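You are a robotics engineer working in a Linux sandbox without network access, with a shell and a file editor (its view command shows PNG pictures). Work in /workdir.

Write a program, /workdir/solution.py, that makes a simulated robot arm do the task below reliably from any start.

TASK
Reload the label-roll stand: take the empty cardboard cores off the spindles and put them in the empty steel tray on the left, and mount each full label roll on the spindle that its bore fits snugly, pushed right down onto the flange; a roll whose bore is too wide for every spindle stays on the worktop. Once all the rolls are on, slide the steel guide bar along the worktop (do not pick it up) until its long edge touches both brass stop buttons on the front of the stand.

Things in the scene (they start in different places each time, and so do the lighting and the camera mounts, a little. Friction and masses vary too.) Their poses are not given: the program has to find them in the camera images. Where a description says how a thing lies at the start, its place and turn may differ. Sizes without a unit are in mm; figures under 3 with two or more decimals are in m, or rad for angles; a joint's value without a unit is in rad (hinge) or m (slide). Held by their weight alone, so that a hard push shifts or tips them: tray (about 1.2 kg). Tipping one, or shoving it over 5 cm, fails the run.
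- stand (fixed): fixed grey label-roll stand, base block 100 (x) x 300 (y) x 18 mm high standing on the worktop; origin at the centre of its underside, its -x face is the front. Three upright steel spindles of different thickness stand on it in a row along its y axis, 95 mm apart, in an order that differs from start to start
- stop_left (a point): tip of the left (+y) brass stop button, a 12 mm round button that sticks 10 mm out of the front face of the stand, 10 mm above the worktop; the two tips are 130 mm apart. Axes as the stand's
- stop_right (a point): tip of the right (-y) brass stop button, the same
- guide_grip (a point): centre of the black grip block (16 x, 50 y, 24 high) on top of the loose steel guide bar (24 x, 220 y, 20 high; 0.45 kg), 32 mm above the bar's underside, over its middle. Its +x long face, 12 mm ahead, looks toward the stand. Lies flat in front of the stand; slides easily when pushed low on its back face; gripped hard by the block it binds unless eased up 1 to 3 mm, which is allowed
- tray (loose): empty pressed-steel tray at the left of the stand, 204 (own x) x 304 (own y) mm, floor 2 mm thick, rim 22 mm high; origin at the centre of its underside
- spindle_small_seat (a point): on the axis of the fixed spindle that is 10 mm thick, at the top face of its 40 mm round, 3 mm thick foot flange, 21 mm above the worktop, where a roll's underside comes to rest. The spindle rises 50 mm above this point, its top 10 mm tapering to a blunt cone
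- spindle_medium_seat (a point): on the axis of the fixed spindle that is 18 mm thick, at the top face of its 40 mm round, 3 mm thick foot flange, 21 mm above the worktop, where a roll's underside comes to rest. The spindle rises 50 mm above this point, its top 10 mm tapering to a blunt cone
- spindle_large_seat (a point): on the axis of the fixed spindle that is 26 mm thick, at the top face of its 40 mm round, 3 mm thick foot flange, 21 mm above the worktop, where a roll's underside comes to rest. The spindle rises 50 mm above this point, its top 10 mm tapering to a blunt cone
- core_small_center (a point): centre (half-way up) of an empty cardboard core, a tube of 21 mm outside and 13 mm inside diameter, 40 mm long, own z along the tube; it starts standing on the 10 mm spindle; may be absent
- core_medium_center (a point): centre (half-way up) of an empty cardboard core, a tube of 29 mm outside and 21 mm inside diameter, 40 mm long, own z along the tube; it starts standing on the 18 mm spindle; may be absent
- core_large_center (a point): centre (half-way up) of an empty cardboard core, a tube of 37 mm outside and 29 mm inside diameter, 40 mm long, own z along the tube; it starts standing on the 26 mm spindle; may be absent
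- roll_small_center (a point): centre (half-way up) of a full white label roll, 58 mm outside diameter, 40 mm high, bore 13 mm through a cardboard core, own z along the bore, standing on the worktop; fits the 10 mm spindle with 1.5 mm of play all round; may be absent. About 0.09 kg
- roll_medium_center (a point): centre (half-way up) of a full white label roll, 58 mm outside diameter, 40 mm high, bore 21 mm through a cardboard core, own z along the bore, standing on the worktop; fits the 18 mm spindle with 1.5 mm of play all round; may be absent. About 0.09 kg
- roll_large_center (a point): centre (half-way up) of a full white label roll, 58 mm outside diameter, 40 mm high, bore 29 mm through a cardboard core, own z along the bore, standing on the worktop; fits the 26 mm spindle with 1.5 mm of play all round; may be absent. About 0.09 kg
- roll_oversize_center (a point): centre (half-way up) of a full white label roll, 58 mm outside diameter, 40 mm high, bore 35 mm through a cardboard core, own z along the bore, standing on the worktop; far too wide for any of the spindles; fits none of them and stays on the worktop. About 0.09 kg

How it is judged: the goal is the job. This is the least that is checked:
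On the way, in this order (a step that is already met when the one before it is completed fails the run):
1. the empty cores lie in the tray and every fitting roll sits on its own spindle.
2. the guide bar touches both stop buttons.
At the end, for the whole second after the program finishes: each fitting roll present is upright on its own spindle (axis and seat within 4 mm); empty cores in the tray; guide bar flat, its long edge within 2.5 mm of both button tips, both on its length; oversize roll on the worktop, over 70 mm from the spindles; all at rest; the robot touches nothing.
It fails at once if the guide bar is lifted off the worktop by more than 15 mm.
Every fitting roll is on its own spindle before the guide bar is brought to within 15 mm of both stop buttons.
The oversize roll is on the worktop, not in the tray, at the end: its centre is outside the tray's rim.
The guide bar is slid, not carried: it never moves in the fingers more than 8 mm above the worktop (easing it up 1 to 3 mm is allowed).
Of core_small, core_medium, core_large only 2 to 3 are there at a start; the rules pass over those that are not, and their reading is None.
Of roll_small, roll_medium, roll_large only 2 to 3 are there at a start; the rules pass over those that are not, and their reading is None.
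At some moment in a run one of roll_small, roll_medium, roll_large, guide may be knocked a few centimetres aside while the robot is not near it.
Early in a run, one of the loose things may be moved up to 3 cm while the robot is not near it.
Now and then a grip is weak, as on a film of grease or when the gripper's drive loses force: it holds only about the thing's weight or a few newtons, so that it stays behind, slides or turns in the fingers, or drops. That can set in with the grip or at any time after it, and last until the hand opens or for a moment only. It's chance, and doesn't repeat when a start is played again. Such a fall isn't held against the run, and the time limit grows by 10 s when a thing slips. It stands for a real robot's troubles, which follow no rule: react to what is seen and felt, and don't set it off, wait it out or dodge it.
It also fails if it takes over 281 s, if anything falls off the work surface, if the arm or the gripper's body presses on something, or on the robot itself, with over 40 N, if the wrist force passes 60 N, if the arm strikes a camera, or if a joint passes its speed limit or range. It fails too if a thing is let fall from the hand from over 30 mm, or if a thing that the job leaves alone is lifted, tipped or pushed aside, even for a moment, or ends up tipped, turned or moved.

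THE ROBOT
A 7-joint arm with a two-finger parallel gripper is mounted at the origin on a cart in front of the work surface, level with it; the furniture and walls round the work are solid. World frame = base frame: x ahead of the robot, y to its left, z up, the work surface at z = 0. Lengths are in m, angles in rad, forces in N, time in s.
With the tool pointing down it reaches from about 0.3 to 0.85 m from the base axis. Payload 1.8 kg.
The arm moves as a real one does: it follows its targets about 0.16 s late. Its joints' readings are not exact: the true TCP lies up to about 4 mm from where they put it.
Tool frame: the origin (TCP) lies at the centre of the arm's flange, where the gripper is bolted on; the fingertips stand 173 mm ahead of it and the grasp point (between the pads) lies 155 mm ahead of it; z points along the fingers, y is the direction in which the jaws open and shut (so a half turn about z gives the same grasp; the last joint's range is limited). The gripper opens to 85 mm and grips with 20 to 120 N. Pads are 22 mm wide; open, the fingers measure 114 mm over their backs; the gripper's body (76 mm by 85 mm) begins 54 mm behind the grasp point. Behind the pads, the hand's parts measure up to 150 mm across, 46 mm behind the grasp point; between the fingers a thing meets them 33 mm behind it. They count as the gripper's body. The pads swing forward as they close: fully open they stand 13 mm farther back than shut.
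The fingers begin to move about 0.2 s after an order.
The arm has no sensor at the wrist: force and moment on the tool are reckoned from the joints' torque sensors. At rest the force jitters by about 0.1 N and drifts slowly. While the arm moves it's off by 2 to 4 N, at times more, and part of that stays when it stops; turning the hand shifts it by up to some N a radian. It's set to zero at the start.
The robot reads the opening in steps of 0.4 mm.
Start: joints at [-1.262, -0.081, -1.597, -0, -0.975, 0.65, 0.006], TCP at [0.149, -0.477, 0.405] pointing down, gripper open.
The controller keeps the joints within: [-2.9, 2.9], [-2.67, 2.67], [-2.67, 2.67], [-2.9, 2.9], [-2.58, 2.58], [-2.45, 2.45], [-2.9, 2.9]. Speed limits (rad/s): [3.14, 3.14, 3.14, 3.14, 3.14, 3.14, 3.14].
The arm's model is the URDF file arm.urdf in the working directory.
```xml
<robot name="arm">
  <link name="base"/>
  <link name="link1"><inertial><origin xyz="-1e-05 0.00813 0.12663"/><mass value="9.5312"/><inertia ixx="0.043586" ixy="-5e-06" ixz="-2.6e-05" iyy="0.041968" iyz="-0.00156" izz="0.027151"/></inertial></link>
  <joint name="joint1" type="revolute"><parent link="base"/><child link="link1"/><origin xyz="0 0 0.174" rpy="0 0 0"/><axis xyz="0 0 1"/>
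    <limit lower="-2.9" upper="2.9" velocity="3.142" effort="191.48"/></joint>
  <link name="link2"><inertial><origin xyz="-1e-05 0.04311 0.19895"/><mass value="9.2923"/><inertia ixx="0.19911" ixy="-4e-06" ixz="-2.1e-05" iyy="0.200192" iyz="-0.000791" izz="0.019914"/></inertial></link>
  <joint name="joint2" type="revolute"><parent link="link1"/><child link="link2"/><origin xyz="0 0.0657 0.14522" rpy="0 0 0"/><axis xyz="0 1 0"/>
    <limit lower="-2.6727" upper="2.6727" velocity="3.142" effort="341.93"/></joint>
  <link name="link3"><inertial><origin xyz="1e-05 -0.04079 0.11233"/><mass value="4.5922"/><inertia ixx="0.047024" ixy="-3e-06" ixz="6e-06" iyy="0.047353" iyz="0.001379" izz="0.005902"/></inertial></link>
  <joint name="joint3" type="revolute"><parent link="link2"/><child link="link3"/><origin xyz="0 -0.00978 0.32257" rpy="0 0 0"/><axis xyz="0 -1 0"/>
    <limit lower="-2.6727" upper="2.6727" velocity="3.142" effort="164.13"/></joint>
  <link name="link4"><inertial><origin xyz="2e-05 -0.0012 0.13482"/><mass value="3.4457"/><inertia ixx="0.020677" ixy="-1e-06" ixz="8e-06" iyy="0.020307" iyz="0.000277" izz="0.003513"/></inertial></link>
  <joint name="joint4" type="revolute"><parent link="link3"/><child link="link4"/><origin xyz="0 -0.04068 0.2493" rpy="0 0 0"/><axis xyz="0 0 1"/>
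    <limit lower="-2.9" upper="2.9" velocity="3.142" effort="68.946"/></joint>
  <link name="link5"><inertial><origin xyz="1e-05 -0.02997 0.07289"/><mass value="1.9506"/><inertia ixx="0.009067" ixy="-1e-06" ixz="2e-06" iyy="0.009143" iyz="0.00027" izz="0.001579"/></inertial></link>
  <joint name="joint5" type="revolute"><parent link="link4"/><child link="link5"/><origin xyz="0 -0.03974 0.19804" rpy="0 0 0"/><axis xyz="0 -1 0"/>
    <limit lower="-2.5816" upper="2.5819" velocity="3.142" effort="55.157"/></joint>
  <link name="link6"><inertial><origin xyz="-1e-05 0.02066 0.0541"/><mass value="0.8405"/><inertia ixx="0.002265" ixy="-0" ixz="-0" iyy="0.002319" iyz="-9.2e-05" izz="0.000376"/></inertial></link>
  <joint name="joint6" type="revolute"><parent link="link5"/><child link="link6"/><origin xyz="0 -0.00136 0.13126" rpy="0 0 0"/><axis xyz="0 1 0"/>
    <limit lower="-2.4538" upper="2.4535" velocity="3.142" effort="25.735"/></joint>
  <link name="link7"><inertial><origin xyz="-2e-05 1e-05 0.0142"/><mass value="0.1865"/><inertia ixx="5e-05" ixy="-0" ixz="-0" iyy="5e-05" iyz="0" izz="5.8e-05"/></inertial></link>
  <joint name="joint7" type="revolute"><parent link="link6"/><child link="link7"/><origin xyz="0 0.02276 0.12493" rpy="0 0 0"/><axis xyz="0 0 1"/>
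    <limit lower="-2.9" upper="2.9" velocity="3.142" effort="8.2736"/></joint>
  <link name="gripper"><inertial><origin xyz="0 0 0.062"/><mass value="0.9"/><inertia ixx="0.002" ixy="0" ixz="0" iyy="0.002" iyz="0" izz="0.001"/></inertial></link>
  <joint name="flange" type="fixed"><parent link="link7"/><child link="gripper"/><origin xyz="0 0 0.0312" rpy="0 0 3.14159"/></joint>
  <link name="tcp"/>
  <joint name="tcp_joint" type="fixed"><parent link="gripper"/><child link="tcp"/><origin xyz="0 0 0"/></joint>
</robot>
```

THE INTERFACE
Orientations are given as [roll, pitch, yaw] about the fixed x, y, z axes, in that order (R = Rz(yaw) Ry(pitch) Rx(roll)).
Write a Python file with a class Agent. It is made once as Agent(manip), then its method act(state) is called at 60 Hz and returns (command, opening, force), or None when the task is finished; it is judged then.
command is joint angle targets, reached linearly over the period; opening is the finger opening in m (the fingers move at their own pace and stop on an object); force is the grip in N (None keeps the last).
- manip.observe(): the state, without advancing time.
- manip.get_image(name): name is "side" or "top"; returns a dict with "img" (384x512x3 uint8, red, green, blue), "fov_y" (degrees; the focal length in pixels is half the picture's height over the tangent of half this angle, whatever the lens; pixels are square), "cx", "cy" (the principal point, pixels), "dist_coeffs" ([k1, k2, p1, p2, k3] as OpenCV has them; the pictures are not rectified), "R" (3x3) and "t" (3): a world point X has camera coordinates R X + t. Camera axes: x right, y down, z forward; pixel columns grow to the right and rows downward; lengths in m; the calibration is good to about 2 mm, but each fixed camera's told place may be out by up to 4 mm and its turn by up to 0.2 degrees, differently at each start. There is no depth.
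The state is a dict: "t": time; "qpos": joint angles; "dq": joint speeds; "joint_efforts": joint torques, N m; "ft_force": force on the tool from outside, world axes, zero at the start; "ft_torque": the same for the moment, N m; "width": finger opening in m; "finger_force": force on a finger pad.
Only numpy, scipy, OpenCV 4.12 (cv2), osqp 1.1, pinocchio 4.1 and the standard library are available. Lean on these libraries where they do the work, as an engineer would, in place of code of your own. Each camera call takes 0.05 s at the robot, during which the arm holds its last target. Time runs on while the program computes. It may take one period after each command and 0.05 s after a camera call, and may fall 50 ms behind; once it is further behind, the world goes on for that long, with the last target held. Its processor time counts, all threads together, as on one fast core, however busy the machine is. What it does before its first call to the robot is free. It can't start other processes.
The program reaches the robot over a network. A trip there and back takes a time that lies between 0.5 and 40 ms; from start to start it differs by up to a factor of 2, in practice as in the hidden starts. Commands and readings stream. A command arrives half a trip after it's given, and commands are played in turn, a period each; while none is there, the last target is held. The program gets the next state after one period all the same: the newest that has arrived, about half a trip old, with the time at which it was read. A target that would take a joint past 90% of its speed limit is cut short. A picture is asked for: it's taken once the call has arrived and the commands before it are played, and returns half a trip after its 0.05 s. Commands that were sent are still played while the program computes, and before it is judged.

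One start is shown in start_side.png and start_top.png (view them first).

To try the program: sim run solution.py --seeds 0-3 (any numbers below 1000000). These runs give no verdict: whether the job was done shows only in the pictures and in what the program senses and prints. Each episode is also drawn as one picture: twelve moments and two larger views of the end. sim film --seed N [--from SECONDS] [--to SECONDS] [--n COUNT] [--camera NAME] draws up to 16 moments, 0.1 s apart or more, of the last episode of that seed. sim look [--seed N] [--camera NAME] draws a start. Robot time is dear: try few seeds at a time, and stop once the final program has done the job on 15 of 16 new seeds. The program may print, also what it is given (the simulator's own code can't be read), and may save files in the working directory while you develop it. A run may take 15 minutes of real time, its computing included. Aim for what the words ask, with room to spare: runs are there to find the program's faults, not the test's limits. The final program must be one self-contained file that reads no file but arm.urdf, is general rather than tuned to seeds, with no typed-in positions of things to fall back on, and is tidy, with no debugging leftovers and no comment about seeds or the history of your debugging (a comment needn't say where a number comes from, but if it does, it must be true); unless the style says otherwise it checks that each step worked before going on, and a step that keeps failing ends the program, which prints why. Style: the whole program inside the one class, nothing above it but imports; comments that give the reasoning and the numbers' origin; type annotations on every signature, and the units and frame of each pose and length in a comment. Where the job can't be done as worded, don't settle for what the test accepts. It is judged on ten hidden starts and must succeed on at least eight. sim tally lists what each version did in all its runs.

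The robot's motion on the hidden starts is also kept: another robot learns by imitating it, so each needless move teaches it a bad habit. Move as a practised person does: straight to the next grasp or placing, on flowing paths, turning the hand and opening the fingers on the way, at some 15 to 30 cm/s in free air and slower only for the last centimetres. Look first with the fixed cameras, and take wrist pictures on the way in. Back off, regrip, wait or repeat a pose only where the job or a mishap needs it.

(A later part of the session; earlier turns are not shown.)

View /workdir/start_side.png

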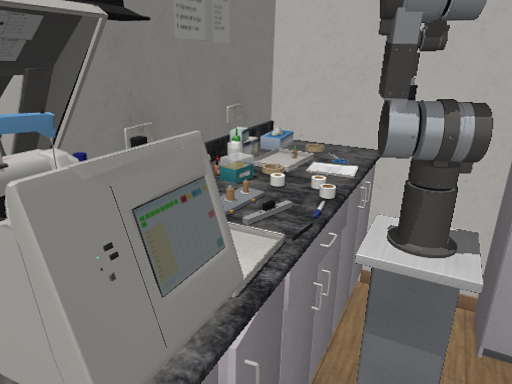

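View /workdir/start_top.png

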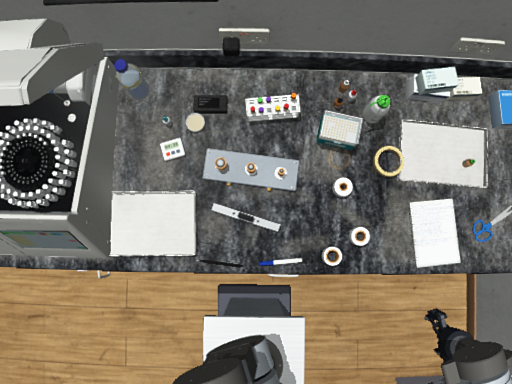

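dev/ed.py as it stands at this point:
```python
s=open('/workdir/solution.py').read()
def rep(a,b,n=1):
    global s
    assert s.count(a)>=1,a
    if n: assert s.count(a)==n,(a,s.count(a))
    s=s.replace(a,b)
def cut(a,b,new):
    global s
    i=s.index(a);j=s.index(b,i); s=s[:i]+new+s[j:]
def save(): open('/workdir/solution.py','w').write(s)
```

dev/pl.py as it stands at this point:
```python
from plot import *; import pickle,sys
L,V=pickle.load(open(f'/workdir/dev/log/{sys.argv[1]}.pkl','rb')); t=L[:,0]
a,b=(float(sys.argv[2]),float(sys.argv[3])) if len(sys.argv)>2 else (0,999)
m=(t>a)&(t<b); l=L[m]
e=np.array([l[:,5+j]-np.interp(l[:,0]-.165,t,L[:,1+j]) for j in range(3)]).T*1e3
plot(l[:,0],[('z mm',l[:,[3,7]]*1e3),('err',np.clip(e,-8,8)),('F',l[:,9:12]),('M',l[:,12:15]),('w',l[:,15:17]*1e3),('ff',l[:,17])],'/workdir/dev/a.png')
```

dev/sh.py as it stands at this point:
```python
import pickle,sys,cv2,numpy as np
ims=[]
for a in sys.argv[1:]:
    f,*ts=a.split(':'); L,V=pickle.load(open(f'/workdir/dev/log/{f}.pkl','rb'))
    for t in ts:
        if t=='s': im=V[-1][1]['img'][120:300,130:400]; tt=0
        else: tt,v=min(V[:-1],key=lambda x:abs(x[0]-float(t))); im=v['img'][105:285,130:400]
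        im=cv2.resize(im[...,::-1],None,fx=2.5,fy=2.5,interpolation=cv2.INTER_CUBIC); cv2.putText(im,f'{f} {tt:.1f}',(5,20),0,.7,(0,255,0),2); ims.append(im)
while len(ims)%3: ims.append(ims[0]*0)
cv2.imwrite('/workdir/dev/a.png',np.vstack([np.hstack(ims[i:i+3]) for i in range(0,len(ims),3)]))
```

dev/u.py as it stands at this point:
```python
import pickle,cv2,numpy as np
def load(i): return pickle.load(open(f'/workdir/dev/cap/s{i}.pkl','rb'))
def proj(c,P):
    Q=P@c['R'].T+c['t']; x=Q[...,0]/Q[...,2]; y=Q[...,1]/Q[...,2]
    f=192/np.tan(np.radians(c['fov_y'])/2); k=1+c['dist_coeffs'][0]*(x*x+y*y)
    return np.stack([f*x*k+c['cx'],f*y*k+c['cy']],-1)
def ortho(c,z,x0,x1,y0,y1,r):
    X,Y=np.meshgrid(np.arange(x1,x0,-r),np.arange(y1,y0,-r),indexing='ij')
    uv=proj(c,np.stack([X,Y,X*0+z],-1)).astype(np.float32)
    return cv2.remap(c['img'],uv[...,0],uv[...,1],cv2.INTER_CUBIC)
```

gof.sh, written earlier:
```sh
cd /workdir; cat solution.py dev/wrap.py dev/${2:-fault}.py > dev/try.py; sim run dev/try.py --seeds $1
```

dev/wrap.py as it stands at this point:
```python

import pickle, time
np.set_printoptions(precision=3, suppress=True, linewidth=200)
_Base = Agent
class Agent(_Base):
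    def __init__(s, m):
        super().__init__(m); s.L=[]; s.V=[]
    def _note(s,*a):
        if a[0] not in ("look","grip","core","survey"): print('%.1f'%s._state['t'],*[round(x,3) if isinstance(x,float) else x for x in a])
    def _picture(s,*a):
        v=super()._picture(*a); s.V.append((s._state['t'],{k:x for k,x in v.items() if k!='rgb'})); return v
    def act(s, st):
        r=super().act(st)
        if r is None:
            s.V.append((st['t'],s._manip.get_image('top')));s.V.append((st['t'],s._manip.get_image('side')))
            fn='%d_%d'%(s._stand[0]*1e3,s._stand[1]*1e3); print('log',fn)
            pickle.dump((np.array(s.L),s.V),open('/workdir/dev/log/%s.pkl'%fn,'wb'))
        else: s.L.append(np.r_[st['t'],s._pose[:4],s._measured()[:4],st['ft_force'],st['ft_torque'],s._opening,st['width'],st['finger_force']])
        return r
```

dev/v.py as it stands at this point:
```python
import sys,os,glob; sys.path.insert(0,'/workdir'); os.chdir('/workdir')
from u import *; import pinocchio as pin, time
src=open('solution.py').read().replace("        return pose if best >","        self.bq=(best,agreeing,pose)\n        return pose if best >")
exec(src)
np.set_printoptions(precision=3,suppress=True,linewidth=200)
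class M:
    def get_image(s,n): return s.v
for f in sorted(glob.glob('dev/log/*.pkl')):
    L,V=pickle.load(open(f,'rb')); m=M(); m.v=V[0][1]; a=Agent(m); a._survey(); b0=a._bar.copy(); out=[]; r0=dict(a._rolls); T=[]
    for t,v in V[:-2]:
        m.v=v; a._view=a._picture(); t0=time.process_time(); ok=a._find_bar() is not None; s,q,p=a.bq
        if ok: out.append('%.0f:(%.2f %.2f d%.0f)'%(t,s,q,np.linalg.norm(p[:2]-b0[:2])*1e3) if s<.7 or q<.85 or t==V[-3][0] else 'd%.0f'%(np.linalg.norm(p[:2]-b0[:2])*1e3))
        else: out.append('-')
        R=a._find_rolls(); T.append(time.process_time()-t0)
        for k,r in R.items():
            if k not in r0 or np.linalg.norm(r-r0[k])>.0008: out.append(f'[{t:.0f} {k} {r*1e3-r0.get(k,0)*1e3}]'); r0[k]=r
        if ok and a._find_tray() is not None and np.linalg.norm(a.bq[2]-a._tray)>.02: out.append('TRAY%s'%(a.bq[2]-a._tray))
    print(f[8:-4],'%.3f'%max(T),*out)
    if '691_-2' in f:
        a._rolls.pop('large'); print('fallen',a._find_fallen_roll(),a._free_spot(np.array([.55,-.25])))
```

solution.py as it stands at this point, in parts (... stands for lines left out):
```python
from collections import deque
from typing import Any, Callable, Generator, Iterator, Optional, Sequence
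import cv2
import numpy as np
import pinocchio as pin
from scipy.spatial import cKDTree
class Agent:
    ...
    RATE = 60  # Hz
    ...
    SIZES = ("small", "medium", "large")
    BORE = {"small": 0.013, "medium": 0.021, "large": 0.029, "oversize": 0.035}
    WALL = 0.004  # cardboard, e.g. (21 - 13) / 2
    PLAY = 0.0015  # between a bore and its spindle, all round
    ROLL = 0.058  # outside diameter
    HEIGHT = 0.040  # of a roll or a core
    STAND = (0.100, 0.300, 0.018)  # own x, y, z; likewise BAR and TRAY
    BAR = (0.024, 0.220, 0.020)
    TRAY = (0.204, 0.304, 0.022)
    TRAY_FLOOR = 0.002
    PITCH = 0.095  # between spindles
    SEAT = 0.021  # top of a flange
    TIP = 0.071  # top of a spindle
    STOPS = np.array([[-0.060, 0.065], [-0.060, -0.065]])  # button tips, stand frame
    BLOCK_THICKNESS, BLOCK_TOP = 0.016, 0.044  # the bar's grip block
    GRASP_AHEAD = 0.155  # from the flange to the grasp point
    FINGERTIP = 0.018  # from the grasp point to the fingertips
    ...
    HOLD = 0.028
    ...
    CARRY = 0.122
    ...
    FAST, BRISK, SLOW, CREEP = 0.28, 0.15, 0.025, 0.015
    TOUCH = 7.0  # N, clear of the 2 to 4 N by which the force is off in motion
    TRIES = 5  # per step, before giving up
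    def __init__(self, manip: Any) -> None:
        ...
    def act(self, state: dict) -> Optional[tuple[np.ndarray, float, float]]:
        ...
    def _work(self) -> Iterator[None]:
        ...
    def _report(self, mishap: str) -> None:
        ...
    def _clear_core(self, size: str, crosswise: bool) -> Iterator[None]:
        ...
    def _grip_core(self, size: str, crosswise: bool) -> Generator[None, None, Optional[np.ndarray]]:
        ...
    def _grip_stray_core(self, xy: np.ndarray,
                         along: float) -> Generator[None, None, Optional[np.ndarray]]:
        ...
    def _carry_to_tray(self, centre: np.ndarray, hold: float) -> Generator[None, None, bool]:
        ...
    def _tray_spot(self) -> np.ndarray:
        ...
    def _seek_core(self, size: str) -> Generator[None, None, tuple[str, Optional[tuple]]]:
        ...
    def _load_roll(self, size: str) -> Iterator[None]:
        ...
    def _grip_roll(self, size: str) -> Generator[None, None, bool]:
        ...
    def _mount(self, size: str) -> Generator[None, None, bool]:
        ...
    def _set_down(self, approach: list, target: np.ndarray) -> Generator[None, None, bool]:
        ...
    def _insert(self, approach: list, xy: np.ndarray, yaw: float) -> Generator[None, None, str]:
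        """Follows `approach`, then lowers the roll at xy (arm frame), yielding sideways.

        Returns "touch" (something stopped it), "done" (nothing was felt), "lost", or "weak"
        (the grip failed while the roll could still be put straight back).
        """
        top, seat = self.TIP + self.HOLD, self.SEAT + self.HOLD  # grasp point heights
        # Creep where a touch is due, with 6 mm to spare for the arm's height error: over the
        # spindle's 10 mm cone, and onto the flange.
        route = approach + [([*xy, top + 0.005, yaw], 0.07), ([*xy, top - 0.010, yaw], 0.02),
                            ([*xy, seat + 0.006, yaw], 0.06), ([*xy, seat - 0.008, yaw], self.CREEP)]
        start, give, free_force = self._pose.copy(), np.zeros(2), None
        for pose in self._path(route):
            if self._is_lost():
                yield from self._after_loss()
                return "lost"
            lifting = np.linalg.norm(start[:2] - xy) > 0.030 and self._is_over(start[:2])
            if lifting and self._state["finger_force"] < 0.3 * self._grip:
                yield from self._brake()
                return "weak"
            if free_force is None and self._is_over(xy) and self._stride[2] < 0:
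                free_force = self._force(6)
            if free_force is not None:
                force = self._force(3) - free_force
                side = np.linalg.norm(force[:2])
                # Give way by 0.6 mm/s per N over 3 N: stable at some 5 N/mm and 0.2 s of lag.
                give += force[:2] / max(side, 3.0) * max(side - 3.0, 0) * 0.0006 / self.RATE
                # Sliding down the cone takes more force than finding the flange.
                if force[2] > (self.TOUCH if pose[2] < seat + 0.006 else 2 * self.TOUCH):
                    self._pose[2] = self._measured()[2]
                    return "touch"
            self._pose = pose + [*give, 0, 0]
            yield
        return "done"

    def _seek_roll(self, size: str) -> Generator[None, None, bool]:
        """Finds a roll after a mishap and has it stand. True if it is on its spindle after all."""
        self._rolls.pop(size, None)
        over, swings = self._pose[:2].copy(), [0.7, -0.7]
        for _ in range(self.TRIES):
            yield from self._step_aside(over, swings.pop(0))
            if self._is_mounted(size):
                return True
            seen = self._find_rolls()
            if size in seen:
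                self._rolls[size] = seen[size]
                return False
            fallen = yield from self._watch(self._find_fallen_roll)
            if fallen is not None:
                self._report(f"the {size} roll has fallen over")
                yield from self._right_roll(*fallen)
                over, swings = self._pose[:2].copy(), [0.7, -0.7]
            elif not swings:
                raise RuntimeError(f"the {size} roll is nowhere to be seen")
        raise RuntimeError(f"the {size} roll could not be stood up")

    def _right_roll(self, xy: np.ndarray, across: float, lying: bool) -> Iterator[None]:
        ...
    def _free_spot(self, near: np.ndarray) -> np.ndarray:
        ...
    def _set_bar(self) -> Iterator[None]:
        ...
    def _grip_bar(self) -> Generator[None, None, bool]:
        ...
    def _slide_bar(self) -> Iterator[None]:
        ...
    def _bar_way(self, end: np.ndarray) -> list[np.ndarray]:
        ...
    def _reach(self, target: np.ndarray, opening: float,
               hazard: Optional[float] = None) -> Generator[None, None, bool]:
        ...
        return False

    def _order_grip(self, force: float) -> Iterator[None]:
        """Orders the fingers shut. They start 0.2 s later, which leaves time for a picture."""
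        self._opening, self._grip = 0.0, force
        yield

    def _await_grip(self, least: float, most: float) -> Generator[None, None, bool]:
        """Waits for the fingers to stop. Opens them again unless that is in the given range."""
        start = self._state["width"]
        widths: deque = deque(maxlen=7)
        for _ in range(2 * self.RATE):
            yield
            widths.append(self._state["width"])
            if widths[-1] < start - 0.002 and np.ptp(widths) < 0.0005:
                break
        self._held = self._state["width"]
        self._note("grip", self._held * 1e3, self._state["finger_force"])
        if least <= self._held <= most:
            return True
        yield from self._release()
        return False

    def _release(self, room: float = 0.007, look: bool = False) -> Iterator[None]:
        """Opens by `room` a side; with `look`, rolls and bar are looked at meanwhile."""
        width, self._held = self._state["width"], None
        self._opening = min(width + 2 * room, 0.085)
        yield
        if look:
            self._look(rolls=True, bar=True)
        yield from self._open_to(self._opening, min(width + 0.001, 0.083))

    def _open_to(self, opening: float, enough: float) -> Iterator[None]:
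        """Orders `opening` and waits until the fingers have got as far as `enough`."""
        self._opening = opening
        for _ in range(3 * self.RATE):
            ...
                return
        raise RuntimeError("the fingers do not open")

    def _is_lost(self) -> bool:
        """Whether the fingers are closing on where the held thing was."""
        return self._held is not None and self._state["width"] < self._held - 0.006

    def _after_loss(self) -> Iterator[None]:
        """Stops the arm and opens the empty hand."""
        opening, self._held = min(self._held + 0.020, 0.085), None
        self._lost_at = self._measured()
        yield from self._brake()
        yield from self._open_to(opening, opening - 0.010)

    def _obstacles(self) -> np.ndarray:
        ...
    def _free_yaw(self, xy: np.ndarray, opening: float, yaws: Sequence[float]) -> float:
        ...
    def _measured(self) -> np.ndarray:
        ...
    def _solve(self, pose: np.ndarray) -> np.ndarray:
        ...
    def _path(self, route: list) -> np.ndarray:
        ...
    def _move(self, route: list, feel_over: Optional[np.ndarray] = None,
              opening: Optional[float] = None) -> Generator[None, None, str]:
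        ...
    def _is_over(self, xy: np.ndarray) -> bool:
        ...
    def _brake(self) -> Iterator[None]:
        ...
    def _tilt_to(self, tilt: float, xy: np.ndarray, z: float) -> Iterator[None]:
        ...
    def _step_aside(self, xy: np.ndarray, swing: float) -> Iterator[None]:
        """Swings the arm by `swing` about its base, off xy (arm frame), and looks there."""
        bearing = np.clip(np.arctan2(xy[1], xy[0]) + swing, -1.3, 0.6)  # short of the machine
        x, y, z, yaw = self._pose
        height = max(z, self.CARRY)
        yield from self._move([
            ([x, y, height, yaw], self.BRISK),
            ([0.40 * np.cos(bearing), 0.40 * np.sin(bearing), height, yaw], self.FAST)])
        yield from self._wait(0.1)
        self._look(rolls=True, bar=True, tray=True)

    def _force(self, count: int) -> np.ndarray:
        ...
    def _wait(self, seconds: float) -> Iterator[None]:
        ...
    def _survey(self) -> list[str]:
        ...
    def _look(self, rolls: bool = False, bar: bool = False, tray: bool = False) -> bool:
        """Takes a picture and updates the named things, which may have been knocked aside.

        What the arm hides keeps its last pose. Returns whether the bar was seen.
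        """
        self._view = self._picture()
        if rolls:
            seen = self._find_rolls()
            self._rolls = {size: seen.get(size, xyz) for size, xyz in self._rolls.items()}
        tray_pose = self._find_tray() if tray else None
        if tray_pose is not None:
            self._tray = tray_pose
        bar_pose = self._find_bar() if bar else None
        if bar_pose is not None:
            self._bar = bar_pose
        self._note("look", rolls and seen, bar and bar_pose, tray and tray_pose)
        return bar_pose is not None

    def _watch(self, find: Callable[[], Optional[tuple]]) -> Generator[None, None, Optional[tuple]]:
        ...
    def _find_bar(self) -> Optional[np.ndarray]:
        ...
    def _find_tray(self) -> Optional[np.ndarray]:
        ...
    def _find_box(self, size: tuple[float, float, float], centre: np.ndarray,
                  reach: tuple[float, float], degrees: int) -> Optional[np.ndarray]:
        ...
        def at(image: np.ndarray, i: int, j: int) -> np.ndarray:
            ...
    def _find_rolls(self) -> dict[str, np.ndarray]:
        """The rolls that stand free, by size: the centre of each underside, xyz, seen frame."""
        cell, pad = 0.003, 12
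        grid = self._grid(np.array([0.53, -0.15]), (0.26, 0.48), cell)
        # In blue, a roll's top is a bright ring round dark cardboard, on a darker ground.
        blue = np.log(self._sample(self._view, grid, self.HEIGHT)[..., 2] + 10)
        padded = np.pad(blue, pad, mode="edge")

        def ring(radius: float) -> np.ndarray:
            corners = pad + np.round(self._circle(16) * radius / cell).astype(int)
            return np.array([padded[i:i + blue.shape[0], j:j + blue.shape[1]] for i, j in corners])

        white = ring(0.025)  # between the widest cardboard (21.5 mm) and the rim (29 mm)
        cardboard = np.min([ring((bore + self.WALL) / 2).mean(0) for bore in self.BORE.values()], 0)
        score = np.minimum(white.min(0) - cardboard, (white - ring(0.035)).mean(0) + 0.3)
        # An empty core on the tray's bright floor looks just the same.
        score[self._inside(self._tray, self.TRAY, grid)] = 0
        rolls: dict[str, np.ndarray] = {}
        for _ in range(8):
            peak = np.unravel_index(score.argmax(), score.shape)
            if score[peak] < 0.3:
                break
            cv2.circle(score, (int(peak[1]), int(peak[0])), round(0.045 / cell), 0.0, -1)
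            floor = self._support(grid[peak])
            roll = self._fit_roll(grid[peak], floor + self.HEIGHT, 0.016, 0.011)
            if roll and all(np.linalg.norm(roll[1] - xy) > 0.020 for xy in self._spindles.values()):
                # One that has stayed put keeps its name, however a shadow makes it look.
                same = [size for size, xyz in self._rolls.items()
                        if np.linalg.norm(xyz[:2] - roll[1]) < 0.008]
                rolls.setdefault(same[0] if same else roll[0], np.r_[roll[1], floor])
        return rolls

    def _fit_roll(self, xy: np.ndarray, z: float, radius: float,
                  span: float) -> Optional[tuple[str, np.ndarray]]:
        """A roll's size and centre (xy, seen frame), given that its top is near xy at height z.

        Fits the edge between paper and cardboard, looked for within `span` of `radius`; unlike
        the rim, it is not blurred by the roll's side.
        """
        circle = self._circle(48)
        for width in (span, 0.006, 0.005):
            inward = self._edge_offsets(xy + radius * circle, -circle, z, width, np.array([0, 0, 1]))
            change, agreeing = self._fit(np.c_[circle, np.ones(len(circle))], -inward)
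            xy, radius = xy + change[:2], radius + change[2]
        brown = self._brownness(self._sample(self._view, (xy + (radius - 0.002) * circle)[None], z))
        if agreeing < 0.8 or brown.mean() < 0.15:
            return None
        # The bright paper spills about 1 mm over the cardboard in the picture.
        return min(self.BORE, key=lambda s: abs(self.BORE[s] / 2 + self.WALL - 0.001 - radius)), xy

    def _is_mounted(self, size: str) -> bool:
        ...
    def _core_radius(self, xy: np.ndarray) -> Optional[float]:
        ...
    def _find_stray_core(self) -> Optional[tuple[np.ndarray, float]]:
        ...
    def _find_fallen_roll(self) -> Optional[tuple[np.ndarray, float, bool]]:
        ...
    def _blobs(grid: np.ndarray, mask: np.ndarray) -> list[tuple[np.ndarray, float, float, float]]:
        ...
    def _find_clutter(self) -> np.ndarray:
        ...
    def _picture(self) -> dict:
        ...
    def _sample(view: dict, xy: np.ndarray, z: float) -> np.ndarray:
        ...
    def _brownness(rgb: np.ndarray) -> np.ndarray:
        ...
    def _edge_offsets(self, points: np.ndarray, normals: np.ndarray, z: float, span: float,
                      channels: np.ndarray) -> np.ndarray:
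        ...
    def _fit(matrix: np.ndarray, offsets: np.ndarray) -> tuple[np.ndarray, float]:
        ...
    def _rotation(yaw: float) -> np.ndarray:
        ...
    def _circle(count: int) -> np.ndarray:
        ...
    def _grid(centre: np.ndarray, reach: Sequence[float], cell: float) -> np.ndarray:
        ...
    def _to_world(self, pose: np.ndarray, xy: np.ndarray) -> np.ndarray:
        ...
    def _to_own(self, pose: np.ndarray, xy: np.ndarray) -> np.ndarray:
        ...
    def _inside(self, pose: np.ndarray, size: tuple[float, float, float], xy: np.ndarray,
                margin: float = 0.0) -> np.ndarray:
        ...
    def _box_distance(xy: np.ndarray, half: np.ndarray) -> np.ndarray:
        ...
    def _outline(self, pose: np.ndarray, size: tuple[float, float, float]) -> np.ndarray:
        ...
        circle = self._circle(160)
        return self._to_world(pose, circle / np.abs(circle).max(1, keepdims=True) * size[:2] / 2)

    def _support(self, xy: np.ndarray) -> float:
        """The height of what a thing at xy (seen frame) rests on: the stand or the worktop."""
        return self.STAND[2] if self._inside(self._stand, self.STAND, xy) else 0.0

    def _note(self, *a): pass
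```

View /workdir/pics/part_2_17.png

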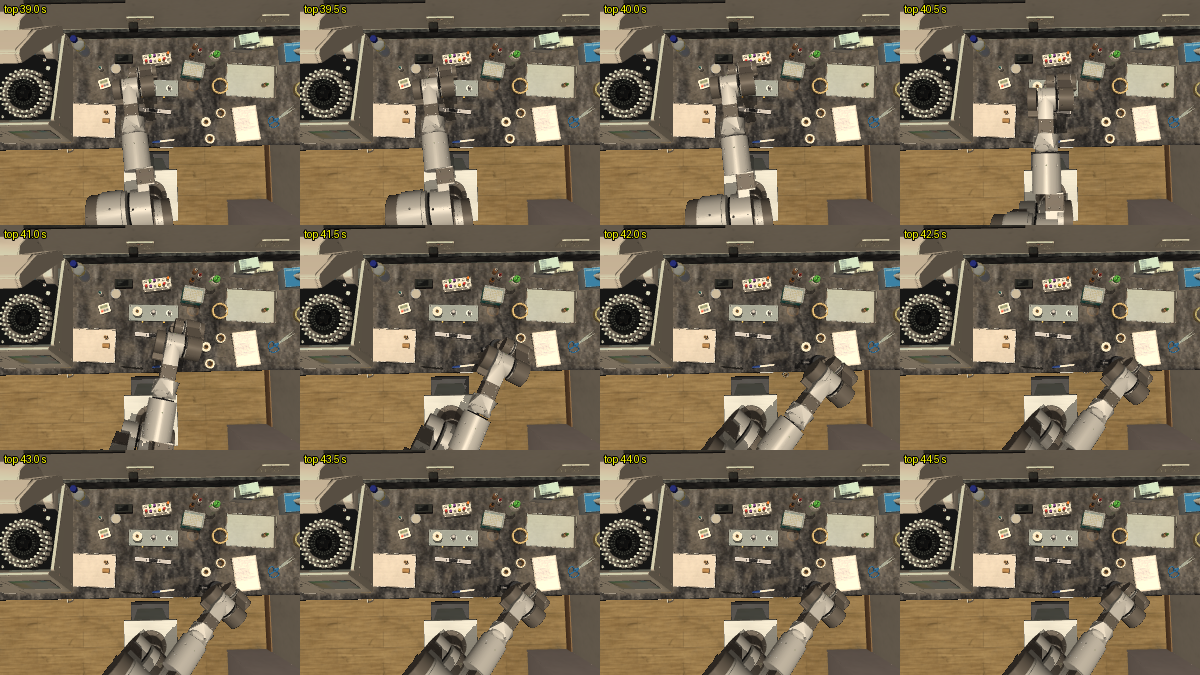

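```bash
cd /workdir; sim film --seed 17 --from 41.1 --to 42.1 --n 4 --camera side
```

View /workdir/pics/part_3_17.png

```text
picture: /workdir/pics/part_3_17.png
```

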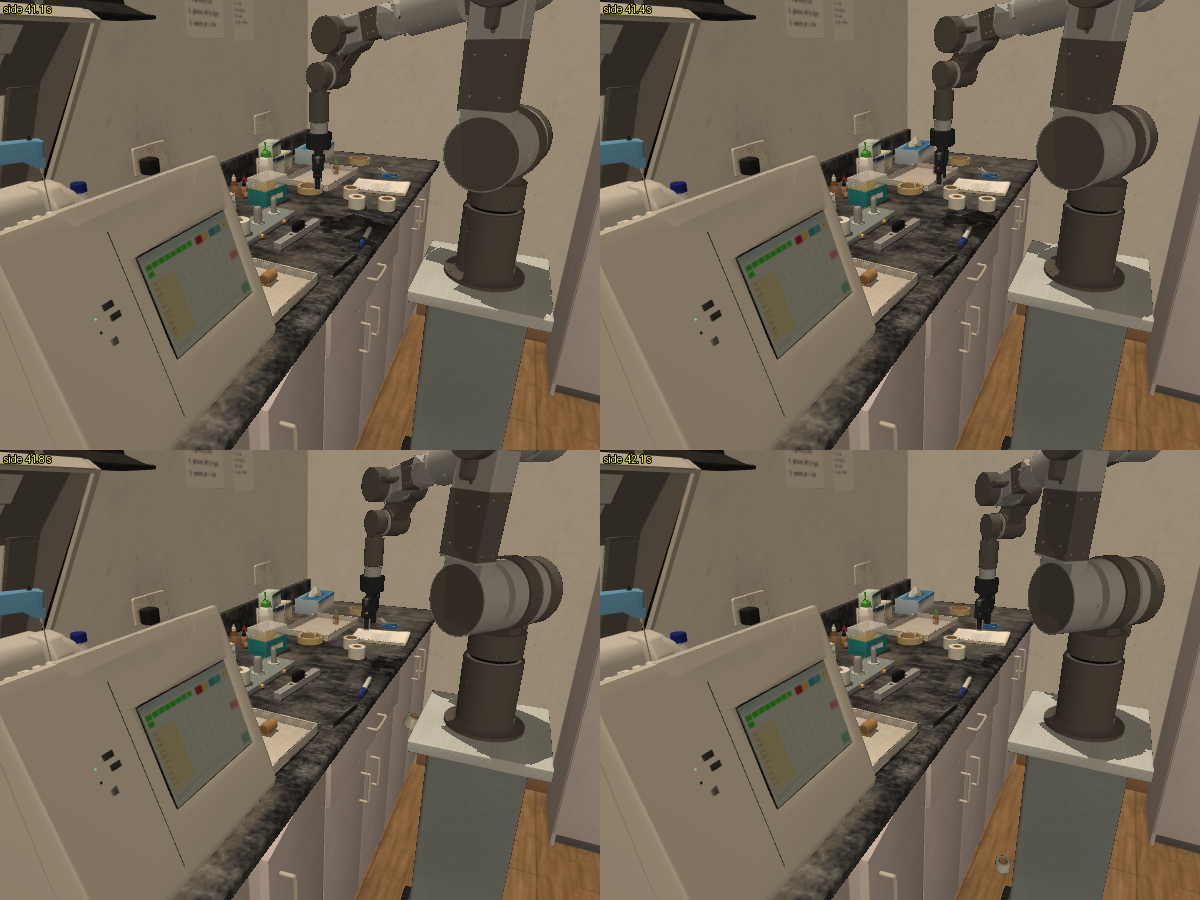

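```bash
cd /workdir/dev; python3 - <<'E'
import ed,re
from ed import *
ed.s=re.sub(r"\n *self\._note\(.*","",ed.s); rep("\n    def _note(self, *a): pass\n","")
cut("    def _await_grip(","    def _release(",'''    def _await_grip(self, least: float, most: float) -> Generator[None, None, bool]:
        """Waits for the fingers to stop. True if they hold something `least` to `most` wide;
        otherwise they are opened again. A grip that feels weak is taken afresh."""
        for _ in range(self.TRIES):
            start = self._state["width"]
            widths: deque = deque(maxlen=7)
            for _ in range(2 * self.RATE):
                yield
                widths.append(self._state["width"])
                if widths[-1] < start - 0.002 and np.ptp(widths) < 0.0005:
                    break
            weak = widths[-1] > least and self._is_weak()
            if least <= widths[-1] <= most and not weak:
                self._held = widths[-1]
                return True
            yield from self._release()
            if not weak:
                break
            self._report("the grip is weak")
            yield from self._open_to(self._opening, self._opening - 0.002)
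            yield from self._order_grip(self._grip)
        return False

''')
rep("if lifting and self._state[\"finger_force\"] < 0.3 * self._grip:","if lifting and self._is_weak():")
rep("    def _after_loss(",'''    def _is_weak(self) -> bool:
        """Whether the pads press with only a fraction of the force asked for."""
        return self._state["finger_force"] < 0.25 * self._grip

    def _after_loss(''')
rep('''        height = max(z, self.CARRY)
''','''        height = max(z, self.CARRY)
        turned = yaw + bearing - np.arctan2(y, x)  # with the base, sparing the last joint's range
''')
rep("0.40 * np.sin(bearing), height, yaw]","0.40 * np.sin(bearing), height, turned]")
rep('''            seen = self._find_rolls()
            self._rolls = {size: seen.get(size, xyz) for size, xyz in self._rolls.items()}
''','''            for size, xyz in self._find_rolls().items():
                # A knock moves a roll by centimetres; anything farther off is a look-alike.
                if size in self._rolls and np.linalg.norm(xyz - self._rolls[size]) < 0.15:
                    self._rolls[size] = xyz
''')
rep("np.array([0.53, -0.15]), (0.26, 0.48)","np.array([0.52, -0.15]), (0.25, 0.48)")
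rep(".mean(0) + 0.3)",".mean(0) + 0.5)")
rep("on a darker ground.","on a ground no brighter.")
save()
E
cat > wrap.py <<'E'

import pickle, time
np.set_printoptions(precision=2, suppress=True, linewidth=200)
_Base = Agent
class Agent(_Base):
    def __init__(s, m):
        super().__init__(m); s.L=[]; s.V=[]
    def _picture(s,*a):
        v=super()._picture(*a); s.V.append((s._state['t'],{k:x for k,x in v.items() if k!='rgb'})); return v
    def _insert(s,a,xy,yaw):
        r=yield from super()._insert(a,xy,yaw)
        print('%.1f insert'%s._state['t'],r,(s._pose[:3]-[*xy,s.SEAT+s.HOLD])*1e3); return r
    def act(s, st):
        r=super().act(st)
        if r is None:
            s.V.append((st['t'],s._manip.get_image('top')));s.V.append((st['t'],s._manip.get_image('side')))
            fn='%d_%d'%(s._stand[0]*1e3,s._stand[1]*1e3)
            print('log',fn,'shift',s._shift*1e3,'tips',s._to_own(s._bar,s._to_world(s._stand,s.STOPS)).ravel()*1e3)
            pickle.dump((np.array(s.L),s.V),open('/workdir/dev/log/%s.pkl'%fn,'wb'))
        else: s.L.append(np.r_[st['t'],s._pose[:4],s._measured()[:4],st['ft_force'],st['ft_torque'],s._opening,st['width'],st['finger_force']])
        return r
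E
cat > fault2.py <<'E'

_Logged = Agent
class Agent(_Logged):
    """Dev only: false beliefs and false readings."""
    def __init__(s,m):
        super().__init__(m); s.n=0; s.nb=0; s.nm=0; s.fake=False; s.alt=0
    def _grip_roll(s,size):
        s.n+=1; s.alt=int(s._stand[0]*1e3)%2
        if s.n==1: s._rolls[size]=s._rolls[size]+[0,0.03,0]; print('roll belief off')
        return (yield from super()._grip_roll(size))
    def _mount(s,size):
        s.nm+=1; keep=s._shift.copy()
        s.fake=s.nm==1
        if s.nm==2: s._shift=keep+[0,0.010]; print('aim off 10')
        if s.nm==3: s._shift=keep+[0.014,0.014]; print('aim off 20')
        r=yield from super()._mount(size); s._shift=keep; s.fake=False; return r
    def _grip_bar(s):
        s.nb+=1
        if s.nb==1: s._bar=s._bar+[0.02,0.01,0.1]; print('bar belief off')
        if s.nb==2: s._bar=s._bar+[0,0,0.15]; print('bar yaw off')
        return (yield from super()._grip_bar())
    def act(s,st):
        if s.fake and s._pose[2]>0.06: st=dict(st,finger_force=2.)
        return super().act(st)
E
sh gof.sh 18,19 fault2 | cut -c1-200
```

```text
seed 18: ran (89.59 s, 0.05 s of it while the program computed)
  peaks (forces smoothed over 0.04 s; joint_speed as a share of its limit): {'wrist_N': 23.88, 'joint_speed': 0.54}
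  printed:
    11.7 s: the large core slipped out of the fingers.
    roll belief off
    19.8 s: no grip on the small roll.
    26.0 insert weak [ -92.31 -306.12   26.5 ]
    26.0 s: the grip on the small roll has gone weak.
    aim off 10
    34.0 insert weak [ -93.26 -314.93    1.63]
    34.0 s: the grip on the small roll has gone weak.
    aim off 20
    44.4 insert touch [-0.06  0.03 45.16]
    44.4 s: the small roll missed its spindle.
    45.9 insert touch [-0.   -0.   44.27]
    45.9 s: the small roll missed its spindle.
    47.4 insert touch [-0.    0.   44.24]
    47.4 s: the small roll missed its spindle.
    48.9 insert touch [ 0.  -0.  43.4]
    48.9 s: the small roll missed its spindle.
    50.5 insert touch [ 0.   0.  43.4]
    50.5 s: the small roll missed its spindle.
    52.2 insert touch [ 0.    0.   40.84]
    52.2 s: the small roll missed its spindle.
    54.2 insert touch [ 0.    0.   43.37]
    54.2 s: the small roll missed its spindle.
    67.7 insert touch [0.  0.  1.1]
    77.0 insert touch [0.  0.  1.1]
    bar belief off
    81.3 s: the guide bar is not against both stops.
    bar yaw off
    Done at 88.1 s.
    log 625_-18 shift [ 0.28 -3.87] tips [ 11.52  64.23  11.61 -65.77]
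seed 19: ran (68.73 s)
  peaks (forces smoothed over 0.04 s; joint_speed as a share of its limit): {'wrist_N': 24.29, 'joint_speed': 0.58}
  printed:
    roll belief off
    17.3 s: no grip on the large roll.
    23.9 insert weak [ -62.72 -374.33   26.5 ]
    23.9 s: the grip on the large roll has gone weak.
    aim off 10
    34.9 insert touch [-0.04 -0.01 48.8 ]
    34.9 s: the large roll missed its spindle.
    36.0 insert touch [-0.05 -0.01 49.13]
    36.0 s: the large roll missed its spindle.
    37.3 insert touch [-0.  -0.  48.8]
    37.3 s: the large roll missed its spindle.
    38.5 insert touch [ 0.    0.   49.62]
    38.5 s: the large roll missed its spindle.
    41.0 insert touch [ 0.19 -2.71  0.64]
    aim off 20
    48.0 insert touch [-0.    0.   47.64]
    48.0 s: the small roll missed its spindle.
    49.3 insert touch [ 0.   -0.   47.23]
    49.3 s: the small roll missed its spindle.
    50.7 insert touch [-0.01  0.   45.68]
    50.7 s: the small roll missed its spindle.
    52.1 insert touch [-0.06  0.06 45.22]
    52.1 s: the small roll missed its spindle.
    53.6 insert touch [-0.    0.   46.87]
    53.6 s: the small roll missed its spindle.
    56.3 insert touch [2.21 1.45 0.62]
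    bar belief off
    60.4 s: the guide bar is not against both stops.
    bar yaw off
    Gave up at 67.3 s: the small roll is not seen on its spindle at the end.
    log 624_43 shift [-0.07 -3.65] tips [ 11.91  66.04  11.99 -63.96]
seed 18 drawn, picture: /workdir/pics/film_35_18.png
seed 19 drawn, picture: /workdir/pics/film_35_19.png
2 run
```

```bash
cd /workdir/dev; python3 pl.py 625_-18 28 38; cp a.png b.png; python3 sh.py 624_43:0:67.3:s; cat > v.py <<'E'
import sys,os,glob; sys.path.insert(0,'/workdir'); os.chdir('/workdir')
from u import *
src=open('solution.py').read().replace("        if agreeing < 0.8 or brown","        self.rq=(agreeing,brown.mean(),radius*1e3,xy)\n        if agreeing < 0.8 or brown")
exec(src)
np.set_printoptions(precision=2,suppress=True,linewidth=200)
class M:
    def get_image(s,n): return s.v
for f in sorted(glob.glob('dev/log/*.pkl')):
    L,V=pickle.load(open(f,'rb')); m=M(); m.v=V[0][1]; a=Agent(m); a._survey(); m.v=V[-3][1]; a._look(); o=[]
    for s,p in a._spindles.items():
        ok=a._is_mounted(s); o.append(f"{s[0]}{'*' if s in a._rolls else ' '} {int(ok)} {np.r_[a.rq[:3],(a.rq[3]-p)*1e3]}")
    print(f[8:-4],*o)
E
python3 v.py
```

View /workdir/dev/a.png

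View /workdir/dev/b.png

```text
576_20 m* 1 [ 1.    0.28 13.61 -0.84 -1.3 ] l* 1 [ 1.    0.26 17.76 -1.27 -0.94] s* 1 [ 1.    0.29  9.56  0.45 -0.69]
600_23 m  0 [ 0.69  0.02 10.97 -2.34 -2.26] s* 1 [1.   0.29 9.89 0.73 0.65] l* 1 [ 1.    0.28 17.92  0.51  0.8 ]
609_-51 s* 1 [ 1.    0.25  9.68  0.31 -0.87] m* 1 [ 1.    0.25 13.67  0.58 -0.99] l  0 [ 0.75  0.   14.26 -2.1   1.51]
613_34 m* 1 [ 1.    0.25 13.65  1.   -0.3 ] l* 1 [ 1.    0.24 17.76 -1.17  0.39] s* 1 [1.   0.27 9.55 0.51 0.41]
622_9 m* 1 [ 1.    0.27 13.5   0.26 -0.66] s* 1 [ 1.    0.26  9.58 -1.48 -0.58] l* 1 [ 1.    0.27 17.45  0.16 -0.33]
624_43 m  0 [ 0.81  0.02 10.08 -2.25 -1.5 ] l* 1 [ 1.    0.26 17.83  0.11  1.27] s* 0 [ 0.79  0.03  7.16 -0.32  2.87]
625_-18 s* 1 [ 1.    0.27  9.85  0.42 -0.93] l* 1 [ 1.    0.27 18.1  -0.26 -0.2 ] m  0 [ 0.9   0.01 10.59 -2.46  1.48]
625_47 l* 1 [ 1.    0.24 17.87  1.33  0.  ] m* 1 [ 1.    0.21 14.4  -1.68  0.33] s* 1 [1.   0.24 9.95 0.3  1.15]
631_-22 m* 1 [ 1.    0.26 13.93  1.07 -0.25] s* 1 [ 1.    0.26 10.09  1.04  0.31] l* 1 [ 1.    0.26 18.05  0.75  0.68]
636_-35 s* 1 [ 1.    0.27  9.76  0.7  -1.53] l  0 [ 0.46 -0.   16.18 -0.38  0.01] m* 1 [ 1.    0.28 13.96  0.6  -1.09]
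637_-35 l* 0 [ 0.73  0.   17.31 -1.34 -4.51] s* 1 [ 1.    0.27  9.95 -1.44 -0.12] m* 1 [ 1.    0.29 13.93  1.02 -0.55]
640_-12 m* 1 [ 1.    0.23 14.15 -0.23 -0.63] s* 1 [ 1.    0.22 10.17  0.35 -2.1 ] l  0 [ 0.71 -0.02 15.99 -1.18  0.12]
642_-25 s* 1 [ 1.    0.3   9.99  0.25 -0.18] l* 0 [ 0.56  0.04 15.26 -2.01 -0.67] m* 0 [ 0.69  0.04 10.97 -3.27  1.4 ]
648_24 m* 1 [ 1.    0.32 13.84  0.85 -1.26] s  0 [ 0.75  0.02  5.47 -2.17 -1.01] l* 1 [ 1.    0.34 17.74  0.59 -1.1 ]
649_-26 m  0 [ 0.67 -0.01 10.99 -2.11 -1.49] l* 1 [ 1.    0.27 17.43  1.15 -0.45] s* 1 [ 1.    0.28  9.39  1.17 -0.69]
653_-15 l* 1 [ 1.    0.28 17.53  0.88 -0.05] m* 1 [ 1.    0.29 13.5   1.23 -0.49] s* 1 [1.   0.28 9.31 0.93 0.1 ]
655_19 l  0 [ 0.65  0.01 15.78 -0.56 -0.76] s* 1 [ 1.    0.32  9.67  0.54 -0.9 ] m* 1 [ 1.    0.32 13.52  0.92 -0.46]
680_-1 s* 1 [ 1.    0.26  9.62  0.48 -0.56] m* 1 [ 1.    0.25 13.86 -1.37 -1.43] l* 1 [ 1.    0.24 17.89  0.34 -0.39]
691_-2 l* 1 [ 1.    0.27 17.61  1.21  0.02] s* 1 [ 1.    0.24  9.62 -1.29 -0.97] m* 1 [ 1.    0.26 13.66  0.67  0.44]
```

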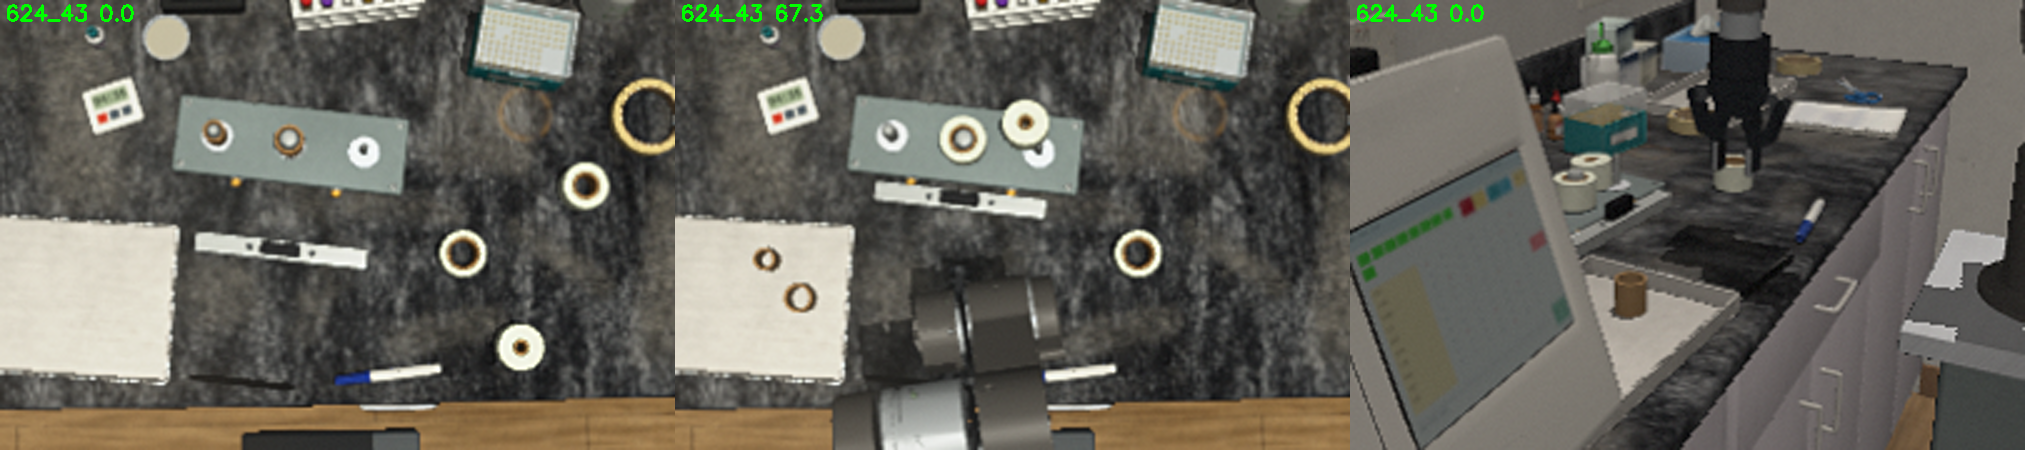

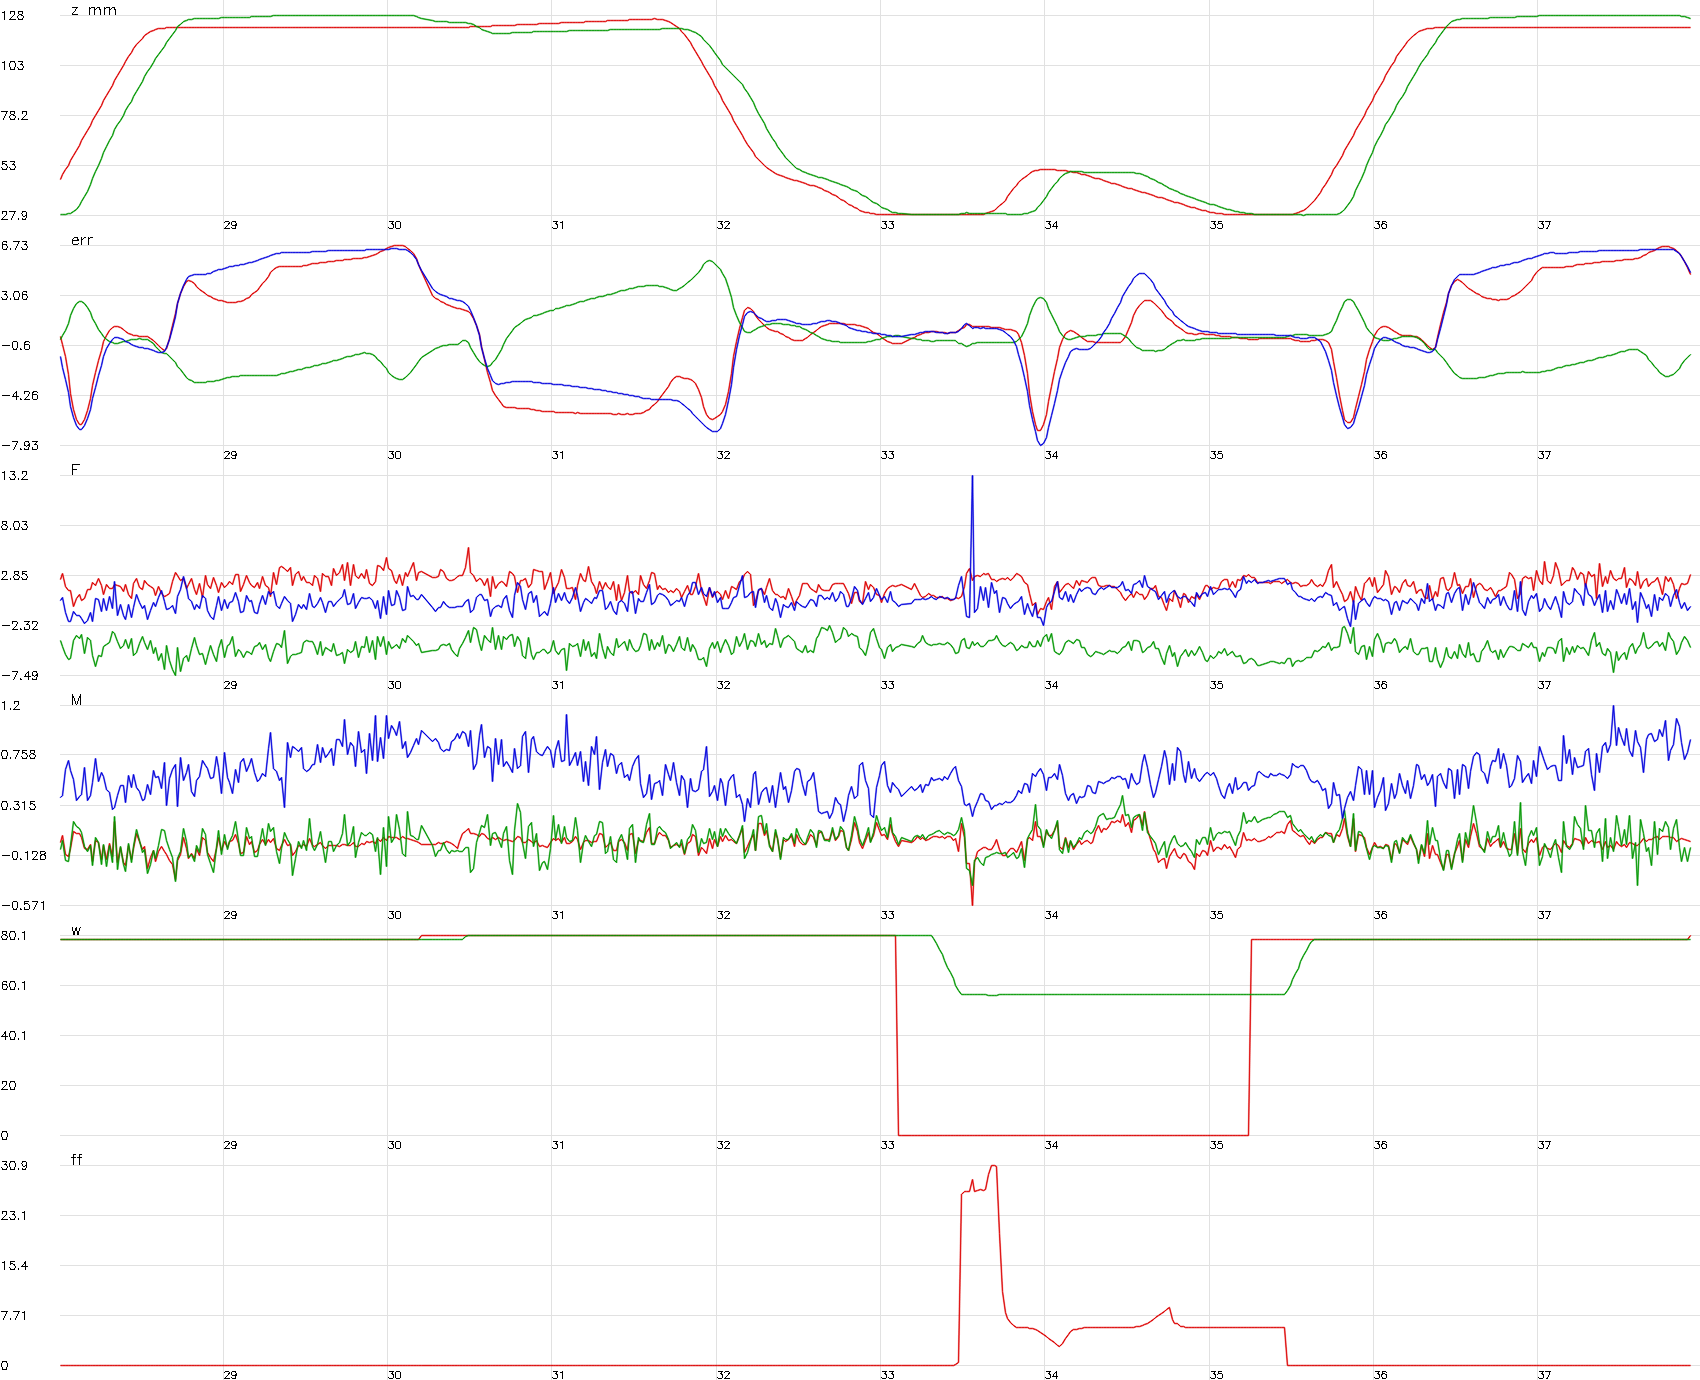

